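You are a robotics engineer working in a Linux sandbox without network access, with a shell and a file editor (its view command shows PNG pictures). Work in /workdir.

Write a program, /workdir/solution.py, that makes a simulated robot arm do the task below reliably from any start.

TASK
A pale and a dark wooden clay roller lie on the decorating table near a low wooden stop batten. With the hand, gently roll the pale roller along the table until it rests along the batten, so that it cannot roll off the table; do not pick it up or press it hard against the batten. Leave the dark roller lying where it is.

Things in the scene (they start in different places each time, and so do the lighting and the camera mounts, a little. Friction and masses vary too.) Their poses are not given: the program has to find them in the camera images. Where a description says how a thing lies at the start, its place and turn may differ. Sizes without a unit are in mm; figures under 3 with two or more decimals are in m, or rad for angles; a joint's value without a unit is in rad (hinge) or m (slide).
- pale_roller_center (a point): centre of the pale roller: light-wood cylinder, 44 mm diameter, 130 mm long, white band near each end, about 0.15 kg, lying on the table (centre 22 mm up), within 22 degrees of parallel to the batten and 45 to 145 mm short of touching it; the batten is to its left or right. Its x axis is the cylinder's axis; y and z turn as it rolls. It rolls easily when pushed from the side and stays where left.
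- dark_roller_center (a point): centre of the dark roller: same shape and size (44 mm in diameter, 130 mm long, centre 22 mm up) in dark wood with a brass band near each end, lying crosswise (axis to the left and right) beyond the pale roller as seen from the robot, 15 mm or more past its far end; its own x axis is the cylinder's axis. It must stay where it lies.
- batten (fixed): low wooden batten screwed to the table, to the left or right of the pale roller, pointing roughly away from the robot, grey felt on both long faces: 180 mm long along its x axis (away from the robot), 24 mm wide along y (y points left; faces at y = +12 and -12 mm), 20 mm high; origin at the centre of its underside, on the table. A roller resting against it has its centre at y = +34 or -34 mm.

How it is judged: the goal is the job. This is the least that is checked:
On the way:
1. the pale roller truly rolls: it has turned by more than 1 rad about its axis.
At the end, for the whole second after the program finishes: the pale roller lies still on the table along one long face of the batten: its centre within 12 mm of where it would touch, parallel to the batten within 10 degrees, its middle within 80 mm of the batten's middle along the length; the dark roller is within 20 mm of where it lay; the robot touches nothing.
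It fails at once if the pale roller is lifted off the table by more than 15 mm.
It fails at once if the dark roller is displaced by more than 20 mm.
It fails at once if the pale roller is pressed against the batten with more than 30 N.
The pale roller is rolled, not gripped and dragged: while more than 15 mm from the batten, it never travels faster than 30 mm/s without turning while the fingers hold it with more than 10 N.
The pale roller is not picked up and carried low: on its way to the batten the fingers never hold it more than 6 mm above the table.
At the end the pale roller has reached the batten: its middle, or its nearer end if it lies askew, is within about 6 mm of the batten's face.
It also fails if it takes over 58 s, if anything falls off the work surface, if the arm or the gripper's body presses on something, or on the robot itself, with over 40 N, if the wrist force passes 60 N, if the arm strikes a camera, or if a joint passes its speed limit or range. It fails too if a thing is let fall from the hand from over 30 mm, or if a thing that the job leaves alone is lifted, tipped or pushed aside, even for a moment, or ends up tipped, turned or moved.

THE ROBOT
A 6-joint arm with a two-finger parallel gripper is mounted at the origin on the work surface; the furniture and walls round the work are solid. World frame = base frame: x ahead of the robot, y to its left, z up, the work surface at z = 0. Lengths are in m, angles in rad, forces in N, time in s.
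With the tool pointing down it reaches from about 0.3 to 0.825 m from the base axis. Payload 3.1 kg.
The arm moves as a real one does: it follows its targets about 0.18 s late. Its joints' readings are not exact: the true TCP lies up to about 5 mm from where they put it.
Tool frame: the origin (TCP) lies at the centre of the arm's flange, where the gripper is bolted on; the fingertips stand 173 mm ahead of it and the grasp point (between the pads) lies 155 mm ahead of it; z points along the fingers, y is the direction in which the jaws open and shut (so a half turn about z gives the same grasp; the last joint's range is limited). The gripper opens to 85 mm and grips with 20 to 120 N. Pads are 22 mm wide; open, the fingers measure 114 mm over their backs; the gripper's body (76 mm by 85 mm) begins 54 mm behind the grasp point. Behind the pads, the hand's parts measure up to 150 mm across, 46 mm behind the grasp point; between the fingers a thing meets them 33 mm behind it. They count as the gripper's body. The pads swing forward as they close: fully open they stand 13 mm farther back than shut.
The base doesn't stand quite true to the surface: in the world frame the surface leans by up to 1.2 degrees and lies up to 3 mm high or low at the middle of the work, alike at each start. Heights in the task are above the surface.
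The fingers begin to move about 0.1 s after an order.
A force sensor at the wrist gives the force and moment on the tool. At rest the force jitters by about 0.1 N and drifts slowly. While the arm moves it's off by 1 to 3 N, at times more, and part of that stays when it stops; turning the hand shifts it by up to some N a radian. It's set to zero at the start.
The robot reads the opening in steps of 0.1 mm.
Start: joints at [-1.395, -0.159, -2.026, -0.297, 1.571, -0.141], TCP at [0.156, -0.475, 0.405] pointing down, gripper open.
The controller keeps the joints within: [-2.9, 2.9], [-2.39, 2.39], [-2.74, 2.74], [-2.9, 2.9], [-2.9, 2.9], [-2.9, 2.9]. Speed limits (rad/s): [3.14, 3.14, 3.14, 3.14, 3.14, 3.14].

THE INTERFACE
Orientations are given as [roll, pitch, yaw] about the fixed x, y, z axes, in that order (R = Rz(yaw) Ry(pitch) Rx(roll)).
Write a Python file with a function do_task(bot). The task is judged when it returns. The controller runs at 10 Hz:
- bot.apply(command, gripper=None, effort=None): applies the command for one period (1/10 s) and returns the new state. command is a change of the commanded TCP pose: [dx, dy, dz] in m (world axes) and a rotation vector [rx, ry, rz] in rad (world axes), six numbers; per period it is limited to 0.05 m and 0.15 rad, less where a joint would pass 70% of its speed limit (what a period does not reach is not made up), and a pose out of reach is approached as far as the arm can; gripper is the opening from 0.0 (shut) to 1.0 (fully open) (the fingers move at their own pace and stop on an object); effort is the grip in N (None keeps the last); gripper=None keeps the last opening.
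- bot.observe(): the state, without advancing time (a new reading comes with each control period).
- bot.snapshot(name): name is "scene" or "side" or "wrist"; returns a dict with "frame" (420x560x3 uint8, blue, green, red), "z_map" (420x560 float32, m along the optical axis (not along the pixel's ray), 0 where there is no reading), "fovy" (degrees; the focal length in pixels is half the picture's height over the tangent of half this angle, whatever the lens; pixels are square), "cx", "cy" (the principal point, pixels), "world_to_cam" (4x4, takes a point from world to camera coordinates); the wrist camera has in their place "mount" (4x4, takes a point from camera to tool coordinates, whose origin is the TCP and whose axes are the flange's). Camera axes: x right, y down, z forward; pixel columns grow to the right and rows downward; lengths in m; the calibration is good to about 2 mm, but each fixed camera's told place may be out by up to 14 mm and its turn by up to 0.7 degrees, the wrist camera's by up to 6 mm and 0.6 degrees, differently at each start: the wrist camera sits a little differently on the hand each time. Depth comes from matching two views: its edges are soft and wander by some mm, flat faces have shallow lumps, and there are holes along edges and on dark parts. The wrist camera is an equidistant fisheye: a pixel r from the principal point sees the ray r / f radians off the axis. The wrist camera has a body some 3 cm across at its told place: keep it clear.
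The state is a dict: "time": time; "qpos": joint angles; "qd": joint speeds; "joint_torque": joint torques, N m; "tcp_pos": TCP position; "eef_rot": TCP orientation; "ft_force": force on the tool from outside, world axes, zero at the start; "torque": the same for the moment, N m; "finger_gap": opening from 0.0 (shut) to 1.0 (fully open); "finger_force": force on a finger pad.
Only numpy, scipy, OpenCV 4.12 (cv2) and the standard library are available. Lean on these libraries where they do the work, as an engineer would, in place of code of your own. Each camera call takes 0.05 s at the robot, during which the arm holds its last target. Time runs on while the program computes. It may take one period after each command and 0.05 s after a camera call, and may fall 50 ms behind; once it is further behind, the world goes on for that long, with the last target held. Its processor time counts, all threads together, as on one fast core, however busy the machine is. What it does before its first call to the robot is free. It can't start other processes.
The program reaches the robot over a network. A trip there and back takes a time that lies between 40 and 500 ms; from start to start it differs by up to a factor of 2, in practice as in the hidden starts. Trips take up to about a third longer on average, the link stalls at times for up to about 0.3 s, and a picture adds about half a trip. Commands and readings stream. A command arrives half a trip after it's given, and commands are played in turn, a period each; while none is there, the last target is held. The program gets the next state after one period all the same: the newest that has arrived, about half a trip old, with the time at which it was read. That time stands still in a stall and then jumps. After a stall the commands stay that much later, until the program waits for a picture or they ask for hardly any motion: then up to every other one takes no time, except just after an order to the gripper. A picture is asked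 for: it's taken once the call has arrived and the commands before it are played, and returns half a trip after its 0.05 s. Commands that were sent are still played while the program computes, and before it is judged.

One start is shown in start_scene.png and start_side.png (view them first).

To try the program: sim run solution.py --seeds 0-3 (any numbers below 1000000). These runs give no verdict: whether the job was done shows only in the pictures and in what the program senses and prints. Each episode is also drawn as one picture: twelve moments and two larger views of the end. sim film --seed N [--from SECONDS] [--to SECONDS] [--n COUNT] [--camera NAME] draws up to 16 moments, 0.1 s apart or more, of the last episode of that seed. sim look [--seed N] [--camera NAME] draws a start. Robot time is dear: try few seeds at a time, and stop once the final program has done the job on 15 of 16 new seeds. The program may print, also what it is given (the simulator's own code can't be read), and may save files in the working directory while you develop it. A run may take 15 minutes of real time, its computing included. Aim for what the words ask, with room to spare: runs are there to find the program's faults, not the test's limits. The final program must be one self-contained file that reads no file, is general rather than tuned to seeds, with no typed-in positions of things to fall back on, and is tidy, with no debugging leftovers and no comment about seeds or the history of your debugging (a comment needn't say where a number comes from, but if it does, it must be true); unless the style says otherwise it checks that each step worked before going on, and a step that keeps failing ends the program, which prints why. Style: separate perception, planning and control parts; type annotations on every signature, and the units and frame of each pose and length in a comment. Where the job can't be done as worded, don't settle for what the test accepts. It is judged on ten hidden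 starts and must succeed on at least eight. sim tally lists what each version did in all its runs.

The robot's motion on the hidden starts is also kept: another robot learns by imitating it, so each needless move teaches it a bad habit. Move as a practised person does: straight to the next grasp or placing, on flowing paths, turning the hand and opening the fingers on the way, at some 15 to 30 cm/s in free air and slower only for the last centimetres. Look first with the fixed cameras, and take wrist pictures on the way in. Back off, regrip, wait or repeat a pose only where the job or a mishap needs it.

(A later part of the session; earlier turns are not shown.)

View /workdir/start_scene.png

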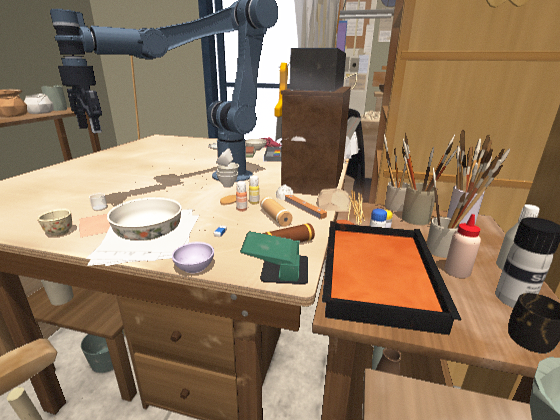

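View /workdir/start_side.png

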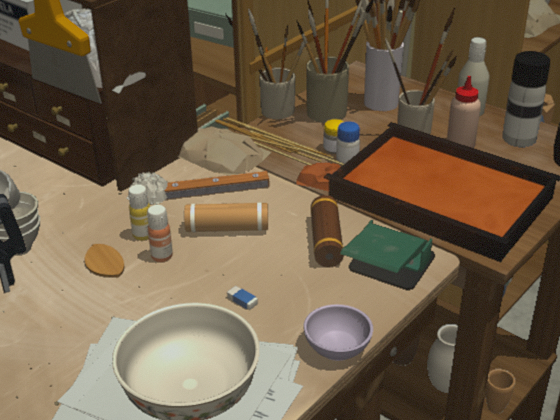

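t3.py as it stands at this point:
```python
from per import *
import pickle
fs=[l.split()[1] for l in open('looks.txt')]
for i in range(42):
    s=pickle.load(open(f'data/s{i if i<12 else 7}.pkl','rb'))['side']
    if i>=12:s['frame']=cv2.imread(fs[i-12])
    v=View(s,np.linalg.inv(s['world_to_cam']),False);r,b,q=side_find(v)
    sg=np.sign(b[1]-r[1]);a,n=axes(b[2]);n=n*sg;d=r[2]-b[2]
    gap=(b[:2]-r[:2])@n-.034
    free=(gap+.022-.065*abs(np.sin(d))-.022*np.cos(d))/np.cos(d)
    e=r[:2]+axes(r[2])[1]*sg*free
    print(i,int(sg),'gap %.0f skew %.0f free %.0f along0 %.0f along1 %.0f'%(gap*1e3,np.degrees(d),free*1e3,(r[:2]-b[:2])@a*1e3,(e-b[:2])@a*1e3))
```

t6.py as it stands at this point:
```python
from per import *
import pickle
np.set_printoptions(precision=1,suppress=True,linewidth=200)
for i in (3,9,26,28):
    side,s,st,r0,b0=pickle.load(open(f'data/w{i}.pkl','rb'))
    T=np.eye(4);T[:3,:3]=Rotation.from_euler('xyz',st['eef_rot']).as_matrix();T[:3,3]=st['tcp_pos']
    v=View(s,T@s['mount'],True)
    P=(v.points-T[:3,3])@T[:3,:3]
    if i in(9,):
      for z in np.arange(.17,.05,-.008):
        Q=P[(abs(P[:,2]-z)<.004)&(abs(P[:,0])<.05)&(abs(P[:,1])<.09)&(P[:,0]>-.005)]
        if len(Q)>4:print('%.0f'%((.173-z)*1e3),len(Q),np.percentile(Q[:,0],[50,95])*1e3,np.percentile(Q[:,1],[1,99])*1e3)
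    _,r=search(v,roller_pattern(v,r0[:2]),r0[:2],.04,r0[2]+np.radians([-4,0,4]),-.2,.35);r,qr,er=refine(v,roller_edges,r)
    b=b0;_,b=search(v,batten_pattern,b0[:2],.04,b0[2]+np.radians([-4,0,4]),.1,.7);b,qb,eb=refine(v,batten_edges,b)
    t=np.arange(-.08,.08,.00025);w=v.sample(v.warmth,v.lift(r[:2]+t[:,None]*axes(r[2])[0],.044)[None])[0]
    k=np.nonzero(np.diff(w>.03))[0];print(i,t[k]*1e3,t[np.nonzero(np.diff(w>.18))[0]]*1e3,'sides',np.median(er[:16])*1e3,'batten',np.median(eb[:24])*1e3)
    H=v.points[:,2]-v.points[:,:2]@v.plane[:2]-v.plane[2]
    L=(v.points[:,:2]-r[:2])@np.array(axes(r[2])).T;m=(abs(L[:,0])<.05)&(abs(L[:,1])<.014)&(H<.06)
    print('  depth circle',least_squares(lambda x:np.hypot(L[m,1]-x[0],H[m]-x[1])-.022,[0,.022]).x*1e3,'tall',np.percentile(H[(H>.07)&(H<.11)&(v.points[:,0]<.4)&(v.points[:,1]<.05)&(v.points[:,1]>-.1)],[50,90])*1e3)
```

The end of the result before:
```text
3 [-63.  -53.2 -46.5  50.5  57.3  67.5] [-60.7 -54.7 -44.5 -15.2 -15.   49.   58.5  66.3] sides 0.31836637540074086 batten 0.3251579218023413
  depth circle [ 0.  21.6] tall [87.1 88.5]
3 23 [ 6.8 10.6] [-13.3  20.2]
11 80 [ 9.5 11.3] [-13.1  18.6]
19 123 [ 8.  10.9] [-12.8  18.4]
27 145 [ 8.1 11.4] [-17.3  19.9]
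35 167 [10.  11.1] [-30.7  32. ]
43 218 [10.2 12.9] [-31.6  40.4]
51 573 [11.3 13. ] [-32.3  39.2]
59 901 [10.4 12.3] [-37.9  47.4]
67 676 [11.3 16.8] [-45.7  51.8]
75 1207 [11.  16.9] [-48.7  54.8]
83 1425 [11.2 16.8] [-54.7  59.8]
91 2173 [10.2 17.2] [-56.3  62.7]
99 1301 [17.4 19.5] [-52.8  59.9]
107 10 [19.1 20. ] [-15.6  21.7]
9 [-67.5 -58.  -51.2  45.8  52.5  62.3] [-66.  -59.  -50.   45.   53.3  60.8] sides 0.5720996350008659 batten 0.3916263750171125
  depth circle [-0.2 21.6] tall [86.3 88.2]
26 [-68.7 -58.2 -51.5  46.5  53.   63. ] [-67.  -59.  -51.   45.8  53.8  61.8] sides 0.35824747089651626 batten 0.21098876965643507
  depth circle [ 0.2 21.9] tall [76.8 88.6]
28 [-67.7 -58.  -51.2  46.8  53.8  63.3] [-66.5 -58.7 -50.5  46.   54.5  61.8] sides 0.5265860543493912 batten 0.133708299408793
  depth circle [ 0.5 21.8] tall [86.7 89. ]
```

```bash
cd /workdir; cat > solution.py <<'E'
"""Roll the pale clay roller along the table until it rests against the batten.

The side camera finds roller and batten, a wrist picture on the way in refines them and maps
the clutter, and the nearly shut fingers push the roller from behind. Pushed like this it rolls
square to its own axis until one end meets the batten, and then swings flush. If that lane would
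hit something or end too far along the batten, a fingertip first nudges the roller lengthwise.

Units are m, rad, s and N. Unless a comment says otherwise, everything is in the world frame:
  flat pose  [x, y, yaw]          centre and long-axis direction of a thing on the table
  hand pose  [x, y, height, yaw]  fingertips, height above the table; the tool points down and
                                  its x axis (the camera's side) points along yaw
"""
from __future__ import annotations

from dataclasses import dataclass
from typing import Any, Callable, Iterator

import cv2
import numpy as np
from scipy.optimize import least_squares
from scipy.spatial.transform import Rotation

Array = np.ndarray

# The things, in m.
RADIUS = 0.022
ROLLER_HALF = 0.065
BAND_INNER, BAND_OUTER = 0.0485, 0.0555  # white bands, from the roller's middle
BATTEN_HALF = 0.090
BATTEN_HALF_WIDTH = 0.012
BATTEN_HEIGHT = 0.020

# The robot.
PERIOD = 0.1  # s
START_TARGET = np.array([0.156, -0.475, 0.405, -1.254])  # commanded TCP x, y, z (m), yaw (rad)
TIP_LENGTH = 0.173  # m from the TCP to the shut fingertips, along tool z
PAD_HALF = 0.011  # m, half the fingers' width along tool x
TIP_HALF = 0.011  # m, half the thickness of both fingertips together, along tool y
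OPENING = 0.05  # share of the stroke: shut, without the pads pressing on each other
# Outline of the shut hand, in m: height above the fingertips, half size along tool x and y.
HAND_OUTLINE = np.array([
    [0.000, 0.012, 0.016], [0.024, 0.012, 0.017], [0.035, 0.012, 0.033], [0.055, 0.015, 0.040],
    [0.070, 0.021, 0.051], [0.085, 0.030, 0.059], [0.100, 0.043, 0.066], [0.120, 0.043, 0.066],
    [0.125, 0.092, 0.066]])


class StepFailed(Exception):
    """A step did not work; looking again and retrying may help."""


class Blocked(Exception):
    """The roller cannot reach the batten without disturbing something else."""


def axes(yaw: float) -> Array:
    """Rows: the unit vectors along `yaw` and to the left of it."""
    return np.array([[np.cos(yaw), np.sin(yaw)], [-np.sin(yaw), np.cos(yaw)]])


def moved(pose: Array, step: Array) -> Array:
    """The flat pose displaced by `step` ([dx, dy], m)."""
    return pose + np.r_[step, 0.0]


@dataclass(frozen=True)
class Layout:
    """Flat poses of the pale roller and of the batten."""

    roller: Array
    batten: Array

    @property
    def side(self) -> float:
        """+1 if the batten is to the roller's left, -1 if to its right."""
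        return float(np.sign((self.batten - self.roller)[:2] @ axes(self.batten[2])[1]))

    @property
    def heading(self) -> Array:
        """Unit vector in which the roller rolls."""
        return self.side * axes(self.roller[2])[1]

    @property
    def normal(self) -> Array:
        """Unit vector square into the batten's near face."""
        return self.side * axes(self.batten[2])[1]

    @property
    def push_yaw(self) -> float:
        """Hand yaw (rad) that faces the batten, with the camera ahead of the fingers."""
        return self.batten[2] + self.side * np.pi / 2

    @property
    def skew(self) -> float:
        """Angle (rad) from the batten's axis to the roller's."""
        return self.roller[2] - self.batten[2]

    @property
    def gap(self) -> float:
        """Distance (m) from the roller's centre to where it would touch the batten."""
        return self.depth(self.roller[:2]) - RADIUS

    @property
    def offset(self) -> float:
        """Distance (m, signed) of the roller's middle from the batten's, along the batten."""
        return (self.roller - self.batten)[:2] @ axes(self.batten[2])[0]

    def depth(self, point: Array) -> float:
        """Distance (m) from `point` ([x, y], m) to the plane of the batten's near face."""
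        return (self.batten[:2] - point) @ self.normal - BATTEN_HALF_WIDTH

    def with_roller_moved(self, step: Array) -> Layout:
        """The layout after the roller has moved by `step` ([dx, dy], m)."""
        return Layout(moved(self.roller, step), self.batten)


# ------------------------------------------------------------------------------- perception

SEARCH_CELL = 0.002  # m, grid of the template search
TEMPLATE_CELLS = 50  # half the template's size, in cells
WORK_RANGE = (0.25, 0.75)  # m from the base axis, where the table top is sampled
MIN_EDGE_SHARE = 0.5  # share of a model's outline that must be found in the picture
CLUTTER_HEIGHT = 0.005  # m above the table, from which something counts as an obstacle


def camera_points(shot: dict[str, Any], fisheye: bool) -> tuple[Array, Array]:
    """Every other depth reading: its pixel (column, row) and its point (m, camera frame)."""
    depth = shot["z_map"]
    rows, columns = (2 * index for index in np.nonzero(depth[::2, ::2] > 0))
    pixels = np.c_[columns, rows]
    rays = (pixels - [shot["cx"], shot["cy"]]) / focal_length(shot)
    if fisheye:
        angle = np.linalg.norm(rays, axis=1, keepdims=True) + 1e-9
        rays *= np.tan(angle) / angle
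    return pixels, np.c_[rays, np.ones(len(rays))] * depth[rows, columns, None]


def focal_length(shot: dict[str, Any]) -> float:
    """Focal length in pixels."""
    return shot["z_map"].shape[0] / 2 / np.tan(np.radians(shot["fovy"]) / 2)


class View:
    """A picture placed in the world, with the table plane as that picture shows it."""

    def __init__(self, shot: dict[str, Any], camera_to_world: Array, fisheye: bool) -> None:
        self.fisheye = fisheye
        self.turn, self.eye = camera_to_world[:3, :3], camera_to_world[:3, 3]
        self.focal, self.principal = focal_length(shot), np.array([shot["cx"], shot["cy"]])
        self.pixels, points = camera_points(shot, fisheye)
        self.points = points @ self.turn.T + self.eye  # m, world
        self.plane, on_table = self._fit_table()  # z = plane @ [x, y, 1]
        # Warmth, log(red / blue) less the table's own, picks out wood and ignores shadows.
        colour = np.log(cv2.GaussianBlur(shot["frame"].astype(np.float32), (0, 0), 0.7) + 4)
        self.warmth = colour[..., 2] - colour[..., 0]
        self.warmth -= np.median(self.warmth[on_table[:, 1], on_table[:, 0]])

    def _fit_table(self) -> tuple[Array, Array]:
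        """The table's plane, and pixels that lie on it."""
        points, pixels = self.points[::5], self.pixels[::5]
        reach = np.hypot(points[:, 0], points[:, 1])
        near = (abs(points[:, 2]) < 0.03) & (reach > WORK_RANGE[0]) & (reach < WORK_RANGE[1])
        if near.sum() < 200:
            raise StepFailed("the table is not in the picture")
        design, z = np.c_[points[near, :2], np.ones(near.sum())], points[near, 2]
        plane = np.array([0.0, 0.0, np.median(z)])
        for tolerance in (0.01, 0.006, 0.004, 0.003):
            flat = abs(design @ plane - z) < tolerance
            plane = np.linalg.lstsq(design[flat], z[flat], rcond=None)[0]
        return plane, pixels[near][flat]

    def lift(self, xy: Array, height: float) -> Array:
        """World points (m) `height` above the table at `xy`."""
        z = xy @ self.plane[:2] + self.plane[2] + height
        return np.concatenate([xy, z[..., None]], axis=-1)

    def table_axes(self, yaw: float) -> Array:
        """`axes(yaw)` as 3-vectors lying in the table's plane."""
        return np.c_[axes(yaw), axes(yaw) @ self.plane[:2]]

    def project(self, points: Array) -> Array:
        """Pixels (column, row) of world points (m)."""
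        local = (points - self.eye) @ self.turn
        rays = local[..., :2] / local[..., 2:]
        if self.fisheye:
            length = np.linalg.norm(rays, axis=-1, keepdims=True) + 1e-9
            rays *= np.arctan(length) / length
        return (rays * self.focal + self.principal).astype(np.float32)

    def warmth_at(self, points: Array) -> Array:
        """Warmth seen at a 2-D array of world points (m)."""
        return cv2.remap(self.warmth, self.project(points), None, cv2.INTER_LINEAR,
                         borderMode=cv2.BORDER_REPLICATE)


def roller_template(view: View, centre: Array, along: Array, across: Array) -> tuple[Array, Array]:
    """Expected warmth of a roller near `centre`, and its support, at own-frame places (m)."""
    to_eye = view.eye - view.lift(centre, RADIUS)
    half_width = RADIUS * np.hypot(to_eye[1], to_eye[2]) / to_eye[2]
    body = (along < ROLLER_HALF) & (across < half_width)
    band = (along > BAND_INNER) & (along < BAND_OUTER)
    support = (along < ROLLER_HALF + 0.008) & (across < half_width + 0.008)
    return body * np.where(band, -0.6, 1.0), support


def batten_template(view: View, centre: Array, along: Array, across: Array) -> tuple[Array, Array]:
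    """Expected warmth of the batten's top, and its support, at own-frame places (m)."""
    top = (along < BATTEN_HALF) & (across < BATTEN_HALF_WIDTH)
    return 1.0 * top, (along < BATTEN_HALF + 0.008) & (across < BATTEN_HALF_WIDTH + 0.012)


def roller_edges(view: View, pose: Array) -> tuple[Array, Array]:
    """World points (m) on the roller's silhouette and bands, and their outward normals."""
    axis, centre = view.table_axes(pose[2])[0], view.lift(pose[:2], RADIUS)
    facing = view.eye - centre
    facing -= axis * (facing @ axis)
    sine = RADIUS / np.linalg.norm(facing)
    facing /= np.linalg.norm(facing)
    sideways = np.cross(axis, facing)
    edges = []
    for sign in (-1, 1):
        radial = facing * sine + sign * sideways * np.sqrt(1 - sine**2)
        edges += [(centre + axis * along + RADIUS * radial, radial)
                  for along in np.linspace(-0.044, 0.044, 16)]
        band = centre + sign * BAND_INNER * axis
        edges += [(band + RADIUS * (facing * np.cos(angle) + sideways * np.sin(angle)), sign * axis)
                  for angle in np.linspace(-0.6, 0.6, 5)]
    return np.array(edges)[:, 0], np.array(edges)[:, 1]


def batten_edges(view: View, pose: Array) -> tuple[Array, Array]:
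    """World points (m) round the batten's top, and their outward normals."""
    (axis, left), centre = view.table_axes(pose[2]), view.lift(pose[:2], BATTEN_HEIGHT)
    edges = []
    for sign in (-1, 1):
        edges += [(centre + axis * along + sign * BATTEN_HALF_WIDTH * left, sign * left)
                  for along in np.linspace(-0.084, 0.084, 24)]
        edges += [(centre + left * across + sign * BATTEN_HALF * axis, sign * axis)
                  for across in np.linspace(-0.007, 0.007, 4)]
    return np.array(edges)[:, 0], np.array(edges)[:, 1]


@dataclass(frozen=True)
class Model:
    """How one of the two things looks."""

    name: str
    warmth_range: tuple[float, float]
    template: Callable[[View, Array, Array, Array], tuple[Array, Array]]
    edges: Callable[[View, Array], tuple[Array, Array]]


ROLLER = Model("pale roller", (-0.2, 0.35), roller_template, roller_edges)
BATTEN = Model("batten", (0.1, 0.7), batten_template, batten_edges)


def square_grid(half_cells: int) -> Array:
    """[dx, dy] (m) of each cell of a square search grid centred on zero."""
    steps = np.arange(-half_cells, half_cells + 1) * SEARCH_CELL
    return np.stack(np.meshgrid(steps, steps), axis=-1)


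def match_template(view: View, model: Model, guess: Array, reach: float, turn: float) -> Array:
    """The best-matching flat pose within `reach` (m) and `turn` (rad) of the flat pose `guess`."""
    grid = square_grid(int(reach / SEARCH_CELL) + TEMPLATE_CELLS) + guess[:2]
    overhead = np.clip(view.warmth_at(view.lift(grid, RADIUS)), *model.warmth_range)
    best_score, best_pose = -np.inf, guess
    for yaw in guess[2] + np.linspace(-turn, turn, 2 * round(turn / 0.07) + 1):
        local = abs(square_grid(TEMPLATE_CELLS) @ axes(yaw).T)
        pattern, support = model.template(view, guess[:2], local[..., 0], local[..., 1])
        kernel = (pattern - pattern[support].mean()) * support
        kernel = (kernel / (kernel * pattern).sum()).astype(np.float32)
        _, score, _, (column, row) = cv2.minMaxLoc(cv2.matchTemplate(overhead, kernel, cv2.TM_CCORR))
        if score > best_score:
            best_score = score
            best_pose = np.r_[grid[row + TEMPLATE_CELLS, column + TEMPLATE_CELLS], yaw]
    return best_pose


def edge_misfit(change: Array, jacobian: Array, shifts: Array) -> Array:
    """Edge errors (m) left by a change of flat pose, and a weak pull towards no change."""
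    return np.r_[jacobian @ change - shifts, change * [0.1, 0.1, 0.005]]


def fit_edges(view: View, model: Model, pose: Array) -> Array:
    """Refine a flat pose by laying the model's outline on the drops in warmth near it."""
    for span in (0.006, 0.004, 0.003):
        points, normals = model.edges(view, pose)
        steps = np.linspace(-span, span, 41)
        profiles = view.warmth_at(points[:, None] + normals[:, None] * steps[:, None])
        drops = np.clip(-np.diff(profiles), 0, None)
        peaks = np.clip(drops - drops.max(axis=1, keepdims=True) / 2, 0, None)
        seen = (drops * (peaks > 0)).sum(axis=1) > 0.09
        shifts = peaks[seen] @ (steps[1:] + steps[:-1]) / 2 / peaks[seen].sum(axis=1)
        arm, normal = points[seen, :2] - pose[:2], normals[seen, :2]
        jacobian = np.c_[normal, arm[:, 0] * normal[:, 1] - arm[:, 1] * normal[:, 0]]
        change = least_squares(edge_misfit, np.zeros(3), args=(jacobian, shifts), loss="soft_l1",
                               f_scale=0.0007, x_scale=[0.001, 0.001, 0.02]).x
        pose = pose + change
    if np.sum(abs(jacobian @ change - shifts) < 0.002) < MIN_EDGE_SHARE * len(points):
        raise StepFailed(f"cannot make out the {model.name}")
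    return pose


def locate(view: View, model: Model, guess: Array, reach: float, turn: float) -> Array:
    """Flat pose of a thing that lies within `reach` (m) and `turn` (rad) of `guess`."""
    return fit_edges(view, model, match_template(view, model, guess, reach, turn))


def find_layout(view: View) -> Layout:
    """Search the table ahead of the robot for the roller, and round the roller for the batten."""
    ahead = np.array([np.mean(WORK_RANGE), 0.0, 0.0])
    roller = locate(view, ROLLER, ahead, np.ptp(WORK_RANGE) / 2, 0.63)
    return Layout(roller, locate(view, BATTEN, np.r_[roller[:2], 0.0], 0.25, 0.49))


def refine_layout(view: View, guess: Layout) -> Layout:
    """Measure roller and batten again, near where they are expected."""
    return Layout(locate(view, ROLLER, guess.roller, 0.04, 0.14),
                  locate(view, BATTEN, guess.batten, 0.04, 0.07))


def mount_correction(shot: dict[str, Any]) -> Array:
    """Shift (m, tool frame) of the wrist camera that puts the shut fingers where they truly are."""
    points = camera_points(shot, True)[1] @ shot["mount"][:3, :3].T + shot["mount"][:3, 3]
    above_tips = TIP_LENGTH - points[:, 2]
    fingers = points[(abs(points[:, 0]) < 0.025) & (abs(points[:, 1]) < 0.03)
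                     & (above_tips > 0.004) & (above_tips < 0.03)]
    if len(fingers) < 100:
        raise StepFailed("the shut fingers are not in the wrist picture")
    front, middle = np.percentile(fingers[:, 0], 85), np.percentile(fingers[:, 1], [10, 90]).mean()
    return np.array([PAD_HALF - front, -middle, 0.0])


def find_clutter(view: View, layout: Layout) -> Array:
    """Everything but roller, batten and hand in a wrist view: rows of [x, y, height] (m)."""
    height = view.points[:, 2] - view.lift(view.points[:, :2], 0.0)[:, 2]
    columns, rows = view.pixels.T
    hand, known = np.zeros((2, *view.warmth.shape), np.uint8)
    close = np.linalg.norm(view.points - view.eye, axis=1) < TIP_LENGTH + 0.01
    hand[rows[close], columns[close]] = 1
    angles = np.linspace(0, 2 * np.pi, 16)
    roller_section = RADIUS * np.c_[np.cos(angles), 1 + np.sin(angles)]  # [across, height]
    batten_section = np.array([[-1, 0], [-1, 1], [1, 1], [1, 0]]) * [BATTEN_HALF_WIDTH, BATTEN_HEIGHT]
    for pose, half, section in ((layout.roller, ROLLER_HALF, roller_section),
                                (layout.batten, BATTEN_HALF, batten_section)):
        surface = [view.lift(pose[:2] + np.array([along, across]) @ axes(pose[2]), up)
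                   for along in np.linspace(-half, half, 5) for across, up in section]
        cv2.fillConvexPoly(known, cv2.convexHull(view.project(np.array(surface)).astype(np.int32)), 1)
    # Depth smears across edges, so a rim of pixels round these three is left out as well.
    rim = cv2.getStructuringElement(cv2.MORPH_ELLIPSE, (15, 15))
    hand, known = (cv2.dilate(mask, rim)[rows, columns] > 0 for mask in (hand, known))
    nearby = np.linalg.norm(view.points[:, :2] - (layout.roller + layout.batten)[:2] / 2, axis=1) < 0.22
    keep = (height > CLUTTER_HEIGHT) & nearby & ~hand & ~(known & (height < 2 * RADIUS + 0.01))
    clutter = np.c_[view.points[keep, :2], height[keep]]
    clutter = clutter[np.argsort(-clutter[:, 2])]
    highest_in_cell = np.unique(np.round(clutter[:, :2] / 0.003), axis=0, return_index=True)[1]
    return clutter[highest_in_cell]


# --------------------------------------------------------------------------------- planning

# Speeds, in m/s and rad/s.
TRANSIT_SPEED, AIR_SPEED, LANDING_SPEED = 0.27, 0.18, 0.09
ROLL_SPEED, TOUCH_SPEED, SEAT_SPEED = 0.07, 0.025, 0.012
TURN_RATE = 1.35
# Lengths, in m.
PUSH_HEIGHT = 0.012  # fingertips above the table: the pads reach below the roller's axis
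HOP_HEIGHTS = (0.065, 0.11)  # fingertips passing over a roller, and over taller clutter
STOP_SHORT = 0.004  # the roll stops this far from the batten; the rest is measured from close by
MIN_ROLL = 0.027  # travel that turns the roller by well over 1 rad
MIN_LEVER = 0.035  # from the push to either end of the stretch where roller and batten meet
WANTED_CLEARANCE = 0.010
WANTED_OFFSET, MAX_OFFSET = 0.055, 0.078  # of the roller's middle along the batten, at rest
# Plans are ranked by cost, counted like missing clearance (m); these price the extra strokes.
NUDGE_COST, ADVANCE_COST = 0.005, 0.002

Leg = tuple[Array, float]  # a hand pose, and the speed (m/s) at which to go there


@dataclass(frozen=True)
class Stroke:
    """A hand motion, and how good it is."""

    path: Array  # a hand pose per control period
    result: Layout  # expected afterwards
    clearance: float  # m, least distance from the clutter of the hand or the roller
    cost: float


def smooth_path(start: Array, legs: list[Leg], blend: int = 4) -> Array:
    """One pose per period along the legs, eased and with corners rounded over `blend` periods."""
    poses = np.array([start] + [pose for pose, _ in legs])
    steps = np.diff(poses, axis=0)
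    durations = np.maximum(np.linalg.norm(steps[:, :3], axis=1) / [speed for _, speed in legs],
                           abs(steps[:, 3]) / TURN_RATE)
    times = np.r_[0.0, np.cumsum(durations + 1e-6)]
    ticks = np.arange(2 - blend, np.ceil(times[-1] / PERIOD) + blend) * PERIOD
    window = np.hanning(blend + 2)[1:-1]
    return np.column_stack([np.convolve(np.interp(ticks, times, column), window / window.sum(), "valid")
                            for column in poses.T])


def box_distances(centres: Array, yaws: Array, half_x: Any, half_y: Any, points: Array) -> Array:
    """Distance (m, negative inside) of each point (column) from each rectangle (row)."""
    dx, dy = points[:, 0] - centres[:, :1], points[:, 1] - centres[:, 1:2]
    cosine, sine = np.cos(yaws)[:, None], np.sin(yaws)[:, None]
    return np.maximum(abs(dx * cosine + dy * sine) - half_x, abs(dy * cosine - dx * sine) - half_y)


def points_near(points: Array, poses: Array, margin: float) -> Array:
    """The points within `margin` (m) of the poses' bounding rectangle."""
    low, high = poses[:, :2].min(axis=0) - margin, poses[:, :2].max(axis=0) + margin
    return points[np.all((points[:, :2] > low) & (points[:, :2] < high), axis=1)]


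def roller_clearance(waypoints: list[Array], clutter: Array) -> float:
    """Least distance (m) from the clutter of a roller moving through these flat poses."""
    poses = np.vstack([np.linspace(a, b, 2 + int(np.linalg.norm(b - a) / 0.03))
                       for a, b in zip(waypoints, waypoints[1:])])
    points = points_near(clutter, poses, ROLLER_HALF + RADIUS)
    return box_distances(poses, poses[:, 2], ROLLER_HALF, RADIUS, points).min(initial=WANTED_CLEARANCE)


def hand_clearance(path: Array, clutter: Array) -> float:
    """Least distance (m) from the clutter of the hand along a path of hand poses."""
    points = points_near(clutter, path, 0.11)
    above_tips = points[:, 2] + 0.004 - path[:, 2:3]
    half_x, half_y = (np.interp(above_tips, HAND_OUTLINE[:, 0], size) for size in HAND_OUTLINE.T[1:])
    beside = box_distances(path, path[:, 3], half_x, half_y, points)
    return np.maximum(beside, -above_tips).min(initial=WANTED_CLEARANCE)


def shortfall(clearance: float) -> float:
    """Cost of passing clutter at `clearance` (m); it rises steeply once things would touch."""
    return WANTED_CLEARANCE - clearance + 10 * max(0.0, 0.002 - clearance)


def predict_roll(layout: Layout) -> tuple[float, Layout]:
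    """How far (m) the roller rolls until it meets the batten, and the layout once it is flush."""
    roller_axis, batten_axis = axes(layout.roller[2])[0], axes(layout.batten[2])[0]
    contacts = []
    for end in (-ROLLER_HALF, ROLLER_HALF):
        for _ in range(3):  # where the end overhangs the batten, move in to the batten's corner
            front = layout.roller[:2] + end * roller_axis + RADIUS * layout.heading
            travel = layout.depth(front) / np.cos(layout.skew)
            pivot = front + travel * layout.heading
            along = (pivot - layout.batten[:2]) @ batten_axis
            centre = pivot - end * batten_axis - RADIUS * layout.normal
            end -= (along - np.clip(along, -BATTEN_HALF, BATTEN_HALF)) * np.cos(layout.skew)
        contacts.append((max(travel, 0.0), *centre))
    travel, x, y = min(contacts)
    return travel, Layout(np.array([x, y, layout.batten[2]]), layout.batten)


def rate_lane(layout: Layout, clutter: Array) -> tuple[float, float]:
    """Clearance (m) and cost of letting the roller roll from here to the batten."""
    travel, flush = predict_roll(layout)
    touching = moved(layout.roller, travel * layout.heading)
    clearance = roller_clearance([layout.roller, touching, flush.roller], clutter)
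    offset = abs(flush.offset)
    return clearance, (shortfall(clearance) + 0.35 * max(0.0, offset - WANTED_OFFSET)
                       + 10 * max(0.0, offset - MAX_OFFSET))


def behind_roller(layout: Layout, grip: float, back: float) -> Array:
    """Hand pose `back` (m) short of touching the roller, `grip` (m) from its middle."""
    reach = RADIUS + PAD_HALF * np.cos(layout.skew) + TIP_HALF * abs(np.sin(layout.skew))
    xy = layout.roller[:2] + grip * axes(layout.roller[2])[0] - (reach + back) * layout.heading
    return np.r_[xy, PUSH_HEIGHT, layout.push_yaw]


def at_height(hand: Array, height: float) -> Array:
    """The hand pose with its fingertips `height` (m) above the table."""
    return np.r_[hand[:2], height, hand[3]]


def rise_legs(hand: Array, away: Array, hop: float) -> list[Leg]:
    """Ease off the roller along the unit vector `away` and rise to `hop` (m), if below it."""
    if hand[2] > hop - 0.005:
        return []
    free = hand + np.r_[0.005 * away, 0.004, 0.0]
    return [(free, 2 * TOUCH_SPEED), (at_height(free, hop), AIR_SPEED)]


def landing_legs(hand: Array, layout: Layout, landing: Array, hop: float) -> list[Leg]:
    """From `hand`, over the top at `hop` (m), down to the hand pose `landing`."""
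    return rise_legs(hand, -layout.normal, hop) + [
        (at_height(landing, hop), AIR_SPEED), (at_height(landing, 0.03), AIR_SPEED),
        (landing, LANDING_SPEED)]


def roll_legs(layout: Layout, grip: float, advance: float | None) -> tuple[list[Leg], Layout]:
    """Push the roller `advance` (m), or with None to just short of flush; also the result."""
    start = behind_roller(layout, grip, -0.003)
    if advance is not None:
        result = layout.with_roller_moved(advance * layout.heading)
        return [(start, TOUCH_SPEED), (behind_roller(result, grip, 0.0), ROLL_SPEED)], result
    travel, flush = predict_roll(layout)
    grip = np.clip(grip, max(-ROLLER_HALF, -BATTEN_HALF - flush.offset) + MIN_LEVER,
                   min(ROLLER_HALF, BATTEN_HALF - flush.offset) - MIN_LEVER)
    end = behind_roller(flush, grip, STOP_SHORT)
    if travel < 0.02:
        return [(end, TOUCH_SPEED)], flush
    slow_down = behind_roller(layout.with_roller_moved(travel * layout.heading), grip, 0.01)
    return [(start, TOUCH_SPEED), (slow_down, ROLL_SPEED), (end, TOUCH_SPEED)], flush


def cheapest(strokes: Iterator[Stroke], good_enough: float = 0.0) -> Stroke:
    """The stroke of least cost, or the first whose cost is within `good_enough`."""
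    best = next(strokes)
    while best.cost > good_enough and (stroke := next(strokes, None)):
        best = stroke if stroke.cost < best.cost else best
    return best


def roll_strokes(hand: Array, layout: Layout, clutter: Array,
                 advance: float | None = None) -> Iterator[Stroke]:
    """Ways to land behind the roller and roll it, those nearest its middle first."""
    for grip in (0.0, 0.012, -0.012, 0.025, -0.025, 0.038, -0.038, 0.05, -0.05):
        legs, result = roll_legs(layout, grip, advance)
        for back, hop in ((0.011, HOP_HEIGHTS[0]), (0.011, HOP_HEIGHTS[1]), (0.006, HOP_HEIGHTS[1])):
            landing = behind_roller(layout, grip, back)
            path = smooth_path(hand, landing_legs(hand, layout, landing, hop) + legs)
            clearance = hand_clearance(path, clutter)
            cost = shortfall(clearance) + 0.04 * abs(grip) + 0.4 * (0.011 - back)
            yield Stroke(path, result, clearance, cost)


def nudge_strokes(hand: Array, layout: Layout, clutter: Array, shift: float) -> Iterator[Stroke]:
    """Ways to push on an end of the roller so that it moves `shift` (m) along its axis.

    Each ends above the place from which the roller will next be rolled.
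    """
    push = np.sign(shift) * axes(layout.roller[2])[0]
    result = layout.with_roller_moved(abs(shift) * push)
    slide_clearance = roller_clearance([layout.roller, result.roller], clutter)
    outline = [(along, across) for along in np.linspace(-BATTEN_HALF, BATTEN_HALF, 19)
               for across in (-BATTEN_HALF_WIDTH, BATTEN_HALF_WIDTH)]
    batten = layout.batten[:2] + np.array(outline) @ axes(layout.batten[2])
    obstacles = np.vstack([clutter, np.c_[batten, np.full(len(batten), BATTEN_HEIGHT)]])
    for turn, half, turn_cost in ((layout.side * np.pi / 2, TIP_HALF, 0.0), (0.0, PAD_HALF, 0.002)):
        touch = np.r_[layout.roller[:2] - (ROLLER_HALF + half) * push, PUSH_HEIGHT, layout.roller[2] + turn]
        landing, end = (touch + np.r_[length * push, 0.0, 0.0] for length in (-0.011, abs(shift)))
        for hop in HOP_HEIGHTS:
            path = smooth_path(hand, [
                *landing_legs(hand, layout, landing, hop), (end, TOUCH_SPEED), (end, TOUCH_SPEED)])
            away = smooth_path(end, [
                *rise_legs(end, -push, hop), (at_height(behind_roller(result, 0.0, 0.011), hop), AIR_SPEED)])
            path = np.vstack([path, away])
            clearance = hand_clearance(path, obstacles)
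            yield Stroke(path, result, min(clearance, slide_clearance),
                         shortfall(clearance) + shortfall(slide_clearance) + turn_cost)


def better_lanes(layout: Layout, clutter: Array) -> list[tuple[float, float, float]]:
    """Sorted (cost, advance, shift): roll `advance` (m), nudge by `shift` (m), then roll home."""
    travel = predict_roll(layout)[0]
    lanes = []
    for advance in np.arange(0.0, max(travel - 0.008, 0.001), 0.02):
        halfway = layout.with_roller_moved(advance * layout.heading)
        clearance = roller_clearance([layout.roller, halfway.roller], clutter)
        if advance > 0 and clearance < 0.004:
            break
        for shift in np.outer(np.arange(0.012, 0.061, 0.004), [1, -1]).ravel():
            shifted = halfway.with_roller_moved(shift * axes(layout.roller[2])[0])
            remaining = predict_roll(shifted)[0]
            clearance, cost = rate_lane(shifted, clutter)
            if clearance > 0 and remaining > 0.004 and advance + remaining >= min(travel, MIN_ROLL):
                effort = NUDGE_COST + 0.02 * abs(shift) + ADVANCE_COST * (advance > 0)
                lanes.append((cost + effort, advance, shift))
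    return sorted(lanes)


def plan_stroke(hand: Array, layout: Layout, clutter: Array) -> tuple[Stroke, bool]:
    """The next stroke from hand pose `hand`, and whether it takes the roller to the batten."""
    best = cheapest(roll_strokes(hand, layout, clutter), 0.001)
    lane_clearance, best_cost = rate_lane(layout, clutter)
    feasible = min(lane_clearance, best.clearance) > 0 and abs(best.result.offset) < MAX_OFFSET
    final = True
    for cost, advance, shift in better_lanes(layout, clutter) if best_cost > NUDGE_COST else []:
        if cost >= best_cost:
            break
        strokes = [cheapest(roll_strokes(hand, layout, clutter, advance), 0.001)] if advance > 0 else []
        start = (strokes[0].path[-1], strokes[0].result) if strokes else (hand, layout)
        strokes.append(cheapest(nudge_strokes(*start, clutter, shift), 0.001))
        cost += strokes[-1].cost
        if cost < best_cost and min(stroke.clearance for stroke in strokes) > 0:
            best, best_cost, feasible, final = strokes[0], cost, True, False
    if not feasible:
        raise Blocked("other things leave no way to roll the pale roller up to the batten")
    return best, final


def overview_pose(layout: Layout) -> Array:
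    """Hand pose from which the wrist camera sees from behind the roller to beyond the batten."""
    behind, camera_ahead, camera_up = 0.09, 0.074, 0.142  # m; the camera is from the fingertips
    slope_back, slope_ahead = 0.46, 0.35  # limits of the free view, m across per m down
    span = behind + layout.gap + RADIUS + 2 * BATTEN_HALF_WIDTH + 0.01
    camera_height = max(0.27, span / (slope_back + slope_ahead))
    xy = layout.roller[:2] + (camera_height * slope_back - behind - camera_ahead) * layout.normal
    return np.r_[xy, camera_height - camera_up, layout.push_yaw]


def seating_distance(hand: Array, layout: Layout) -> float:
    """How far (m) the fingers, at hand pose `hand`, must go for the roller to touch the batten."""
    by_fingers = layout.depth(hand[:2]) - PAD_HALF - 2 * RADIUS
    grip = (hand[:2] - layout.roller[:2]) @ axes(layout.batten[2])[0]
    by_roller = layout.depth(layout.roller[:2] + grip * axes(layout.roller[2])[0]) - RADIUS
    if abs(grip) > ROLLER_HALF - TIP_HALF or abs(by_fingers - by_roller) > 0.012 or by_roller > 0.02:
        raise StepFailed("the roller did not stay ahead of the fingers")
    return max(0.0, np.clip(by_fingers, by_roller, by_roller + 0.002))


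# ---------------------------------------------------------------------------------- control

FORCE_LIMIT = 10.0  # N, change in wrist force that stops a stroke
SETTLE_PERIODS = 2  # the arm follows its target about this many periods late


class Robot:
    """Moves the hand through hand poses and takes pictures."""

    def __init__(self, bot: Any) -> None:
        self.bot = bot
        self.target = START_TARGET.copy()  # commanded TCP [x, y, z, yaw]
        self.plane = np.zeros(3)  # the table: z = plane @ [x, y, 1]
        self.mount_shift: Array | None = None  # m, tool frame

    def _tcp_z_on_table(self, xy: Array) -> float:
        """TCP height (m, world) at which the fingertips would touch the table at `xy` (m)."""
        return self.plane @ np.r_[xy, 1.0] + TIP_LENGTH

    @property
    def hand(self) -> Array:
        """The commanded hand pose."""
        return at_height(self.target, self.target[2] - self._tcp_z_on_table(self.target[:2]))

    def _command(self, target: Array) -> dict[str, Any]:
        """Command the TCP [x, y, z, yaw] for one period; returns the newest state."""
        step, self.target = target - self.target, target
        return self.bot.apply(np.r_[step[:3], 0.0, 0.0, step[3]], OPENING, 20.0)

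    def follow(self, path: Array, guarded: bool = True) -> None:
        """Go through the hand poses and come to rest; if guarded, give way to a rising force."""
        rest_force = np.array(self.bot.observe()["ft_force"])
        for pose in [*path, *[path[-1]] * SETTLE_PERIODS]:
            state = self._command(at_height(pose, pose[2] + self._tcp_z_on_table(pose[:2])))
            force = state["ft_force"] - rest_force
            if guarded and np.linalg.norm(force) > FORCE_LIMIT:
                relief = state["tcp_pos"] + 0.003 * force / np.linalg.norm(force) - self.target[:3]
                for _ in range(3):
                    self._command(self.target + np.r_[relief / 3, 0.0])
                raise StepFailed("the hand met more resistance than rolling takes")

    def side_view(self) -> View:
        """A picture from the fixed side camera."""
        shot = self.bot.snapshot("side")
        return View(shot, np.linalg.inv(shot["world_to_cam"]), fisheye=False)

    def wrist_view(self) -> View:
        """A wrist picture; the first one, taken in free air, also calibrates the camera's place."""
        shot = self.bot.snapshot("wrist")
        state = self.bot.observe()
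        if self.mount_shift is None:
            self.mount_shift = mount_correction(shot)
        tool = np.eye(4)
        tool[:3, :3] = Rotation.from_euler("xyz", state["eef_rot"]).as_matrix()
        tool[:3, 3] = state["tcp_pos"] + tool[:3, :3] @ self.mount_shift
        return View(shot, tool @ shot["mount"], fisheye=True)

    def measured_xy(self) -> Array:
        """Where the joints put the TCP: [x, y] (m)."""
        return np.array(self.bot.observe()["tcp_pos"][:2])


# ------------------------------------------------------------------------------------- task

ATTEMPTS = 3
MAX_STROKES = 4
LAST_RETRY_TIME = 35.0  # s
SEATED_GAP, SEATED_SKEW = 0.0035, np.radians(4)  # m, rad


class Job:
    """The steps of the job, and the latest knowledge of where roller and batten lie."""

    def __init__(self, robot: Robot) -> None:
        self.robot = robot
        self.layout: Layout | None = None

    def survey(self) -> Array:
        """Go above the roller and measure the layout from there; returns the clutter."""
        if self.layout is None:
            self.layout = find_layout(self.robot.side_view())
        hand, goal = self.robot.hand, overview_pose(self.layout)
        legs = rise_legs(hand, np.zeros(2), HOP_HEIGHTS[1]) + [(goal, TRANSIT_SPEED)]
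        self.robot.follow(smooth_path(hand, legs, blend=7), guarded=False)
        view = self.robot.wrist_view()
        self.robot.plane = view.plane
        self.layout = refine_layout(view, self.layout)
        return find_clutter(view, self.layout)

    def roll(self, clutter: Array) -> None:
        """Line the roller up if need be, and roll it to just short of the batten."""
        for _ in range(MAX_STROKES):
            stroke, final = plan_stroke(self.robot.hand, self.layout, clutter)
            self.robot.follow(stroke.path)
            view = self.robot.wrist_view()
            if final:
                self.layout = refine_layout(view, stroke.result)
                return
            self.layout = Layout(locate(view, ROLLER, stroke.result.roller, 0.04, 0.21), self.layout.batten)
        raise StepFailed("the roller could not be lined up with the batten")

    def seat(self) -> None:
        """Close the last millimetres to the batten."""
        hand = self.robot.hand
        distance = seating_distance(np.r_[self.robot.measured_xy(), hand[2:]], self.layout)
        goal = hand + np.r_[distance * self.layout.normal, 0.0, 0.0]
        self.robot.follow(smooth_path(hand, [(goal, SEAT_SPEED)], blend=2))

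    def withdraw(self) -> None:
        """Take the hand off the roller and up."""
        hand = self.robot.hand
        legs = rise_legs(hand, -self.layout.normal, HOP_HEIGHTS[0]) if self.layout else []
        if legs:
            self.robot.follow(smooth_path(hand, legs), guarded=False)

    def verify(self) -> None:
        """Check that the roller rests along the batten."""
        self.layout = layout = refine_layout(self.robot.wrist_view(), self.layout)
        report = (f"gap {layout.gap * 1e3:.1f} mm, skew {np.degrees(layout.skew):.1f} degrees, "
                  f"{abs(layout.offset) * 1e3:.0f} mm from the batten's middle")
        if layout.gap > SEATED_GAP or abs(layout.skew) > SEATED_SKEW or abs(layout.offset) > MAX_OFFSET:
            raise StepFailed(f"the roller is not resting along the batten: {report}")
        print(f"The roller rests along the batten: {report}.")


def do_task(bot: Any) -> None:
    """Roll the pale roller to the batten, or print why that was not possible."""
    job = Job(Robot(bot))
    for _ in range(ATTEMPTS):
        try:
            job.roll(job.survey())
            job.seat()
            job.withdraw()
            job.verify()
            return
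        except Blocked as reason:
            job.withdraw()
            print(f"Stopped: {reason}.")
            return
        except StepFailed as reason:
            job.withdraw()
            print(f"A step failed: {reason}.")
            if bot.observe()["time"] > LAST_RETRY_TIME:
                break
    print("Stopped: the steps kept failing.")
E
cat > t7.py <<'E'
from solution import *
import pickle,time,sys
np.set_printoptions(precision=4,suppress=True,linewidth=200)
def topdown(L,cl,strokes):
    im=np.full((420,500,3),40,np.uint8);c=(L.roller+L.batten)/2
    px=lambda p:(int(250+(p[0]-c[0])*1300),int(210-(p[1]-c[1])*1300))
    C=cv2.applyColorMap(np.clip((cl[:,2]+.005)/.095*255,0,255).astype(np.uint8),cv2.COLORMAP_TURBO)[:,0]
    for p,k in zip(cl,C):cv2.circle(im,px(p),1,k.tolist(),-1)
    def box(p,l,w,col):
        a,n=axes(p[2]);cv2.polylines(im,[np.array([px(p[:2]+a*l*x+n*w*y) for x,y in((1,1),(1,-1),(-1,-1),(-1,1))])],True,col)
    box(L.roller,.065,.022,(255,255,255));box(L.batten,.09,.012,(0,160,255))
    for s in strokes:
        box(s.result.roller,.065,.022,(0,255,0))
        for p in s.path:cv2.circle(im,px(p),2,(0,0,255) if p[2]<.03 else (255,150,0),-1)
    return im
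if __name__=='__main__':
  fs=[l.split()[1] for l in open('looks.txt')]
  for i in range(42):
    s=pickle.load(open(f'data/s{i if i<12 else 7}.pkl','rb'))['side']
    if i>=12:s['frame']=cv2.imread(fs[i-12])
    t=time.process_time();L=find_layout(View(s,np.linalg.inv(s['world_to_cam']),False))
    print(i,'%.0f %.0f %.0f %.2fs'%(L.gap*1e3,np.degrees(L.skew),L.offset*1e3,time.process_time()-t),end=' | ')
  print();ims=[]
  for i in (0,3,7,8,9,10,26,28):
    side,s,st,r0,b0=pickle.load(open(f'data/w{i}.pkl','rb'))
    t=time.process_time()
    T=np.eye(4);T[:3,:3]=Rotation.from_euler('xyz',st['eef_rot']).as_matrix();m=mount_correction(s);T[:3,3]=st['tcp_pos']+T[:3,:3]@m
    v=View(s,T@s['mount'],True);L0=L=refine_layout(v,Layout(r0,b0));cl=find_clutter(v,L)
    print(i,m,len(cl),round(time.process_time()-t,2),rate_lane(L,cl))
    hand=np.r_[st['tcp_pos']-[0,0,.173],st['eef_rot'][2]];S=[]
    for k in range(4):
        t=time.process_time()
        try:sk,fin=plan_stroke(hand,L,cl)
        except Blocked as e:print('  ',e,time.process_time()-t);break
        print('   ',fin,len(sk.path),round(sk.clearance,4),round(sk.cost,4),sk.result.roller-L.roller,round(sk.result.offset,3),'cpu',round(time.process_time()-t,2));S.append(sk);hand=sk.path[-1];L=sk.result
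        if fin:break
    ims.append(topdown(L0,cl,S))
  cv2.imwrite('m.png',np.vstack([np.hstack(ims[:4]),np.hstack(ims[4:])]))
E
OMP_NUM_THREADS=1 python3 t7.py
```

View /workdir/m.png

```text
0 81 23 15 0.27s | 1 31 5 -6 0.26s | 2 132 9 -9 0.24s | 3 112 2 -50 0.27s | 4 162 12 -17 0.25s | 5 35 9 -2 0.26s | 6 43 -2 -71 0.25s | 7 167 -14 36 0.27s | 8 98 1 -16 0.27s | 9 61 2 37 0.20s | 10 151 17 -34 0.20s | 11 83 15 24 0.24s | 12 134 -11 -20 0.26s | 13 57 9 32 0.26s | 14 48 -4 -5 0.24s | 15 128 5 -24 0.26s | 16 66 15 27 0.24s | 17 102 6 -63 0.24s | 18 179 22 62 0.23s | 19 82 16 60 0.21s | 20 109 -4 -19 0.18s | 21 114 14 15 0.21s | 22 68 2 -21 0.20s | 23 99 18 30 0.21s | 24 65 5 65 0.21s | 25 122 6 26 0.25s | 26 64 -7 -69 0.25s | 27 135 15 33 0.24s | 28 74 9 -90 0.24s | 29 98 12 50 0.24s | 30 58 -6 -3 0.23s | 31 65 19 18 0.24s | 32 81 18 39 0.23s | 33 177 -10 43 0.23s | 34 64 2 -50 0.23s | 35 34 4 -5 0.22s | 36 76 -1 -16 0.22s | 37 39 5 -2 0.24s | 38 52 -11 7 0.22s | 39 48 12 -6 0.21s | 40 49 24 25 0.24s | 41 58 -4 26 0.23s | 
0 [ 0.0028 -0.0029  0.    ] 1899 0.13 (np.float64(0.01), np.float64(0.0))
    True 37 0.01 0.0015 [ 0.02   -0.0805 -0.4107] 0.053 cpu 0.05
3 [-0.0001 -0.0009  0.    ] 1972 0.13 (np.float64(-0.02086181072764603), np.float64(0.25947991800410636))
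    False 48 0.01 0.0 [0.0399 0.0033 0.    ] -0.006 cpu 0.2
    True 31 0.01 0.0 [-0.0102  0.1142 -0.0438] -0.012 cpu 0.01
7 [0.001  0.0007 0.    ] 2278 0.11 (np.float64(-0.017945571346141824), np.float64(0.2688810606155383))
    False 52 0.01 0.0 [-0.0376  0.0137  0.    ] -0.003 cpu 0.39
    True 44 0.01 0.0 [0.0604 0.1561 0.242 ] 0.04 cpu 0.01
8 [0.002  0.0007 0.    ] 2237 0.14 (np.float64(0.01), np.float64(0.0))
    True 32 0.01 0.001 [ 0.0116 -0.0935 -0.0111] -0.014 cpu 0.03
9 [ 0.0002 -0.0029  0.    ] 2771 0.15 (np.float64(0.004917353556271667), np.float64(0.005082646443728333))
    True 28 0.0097 0.0018 [-0.0103  0.0626 -0.0334] 0.034 cpu 0.34
10 [0.0038 0.0022 0.    ] 2138 0.14 (np.float64(-0.020426406927697184), np.float64(0.254690476204669))
   other things leave no way to roll the pale roller up to the batten 0.2924275089999995
26 [ 0.0051 -0.0001  0.    ] 1781 0.15 (np.float64(0.01), np.float64(0.0074945135466243954))
    False 40 0.01 0.0 [ 0.024  -0.0011  0.    ] -0.042 cpu 0.25
    True 26 0.01 0.0 [-0.0049 -0.063   0.1205] -0.052 cpu 0.0
28 [-0.0018  0.0012  0.    ] 1628 0.14 (np.float64(0.01), np.float64(0.006812249818072888))
    False 39 0.01 0.0 [ 0.02   -0.0011  0.    ] -0.068 cpu 0.25
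    True 27 0.01 0.0 [-0.0011 -0.072  -0.1489] -0.054 cpu 0.01
```

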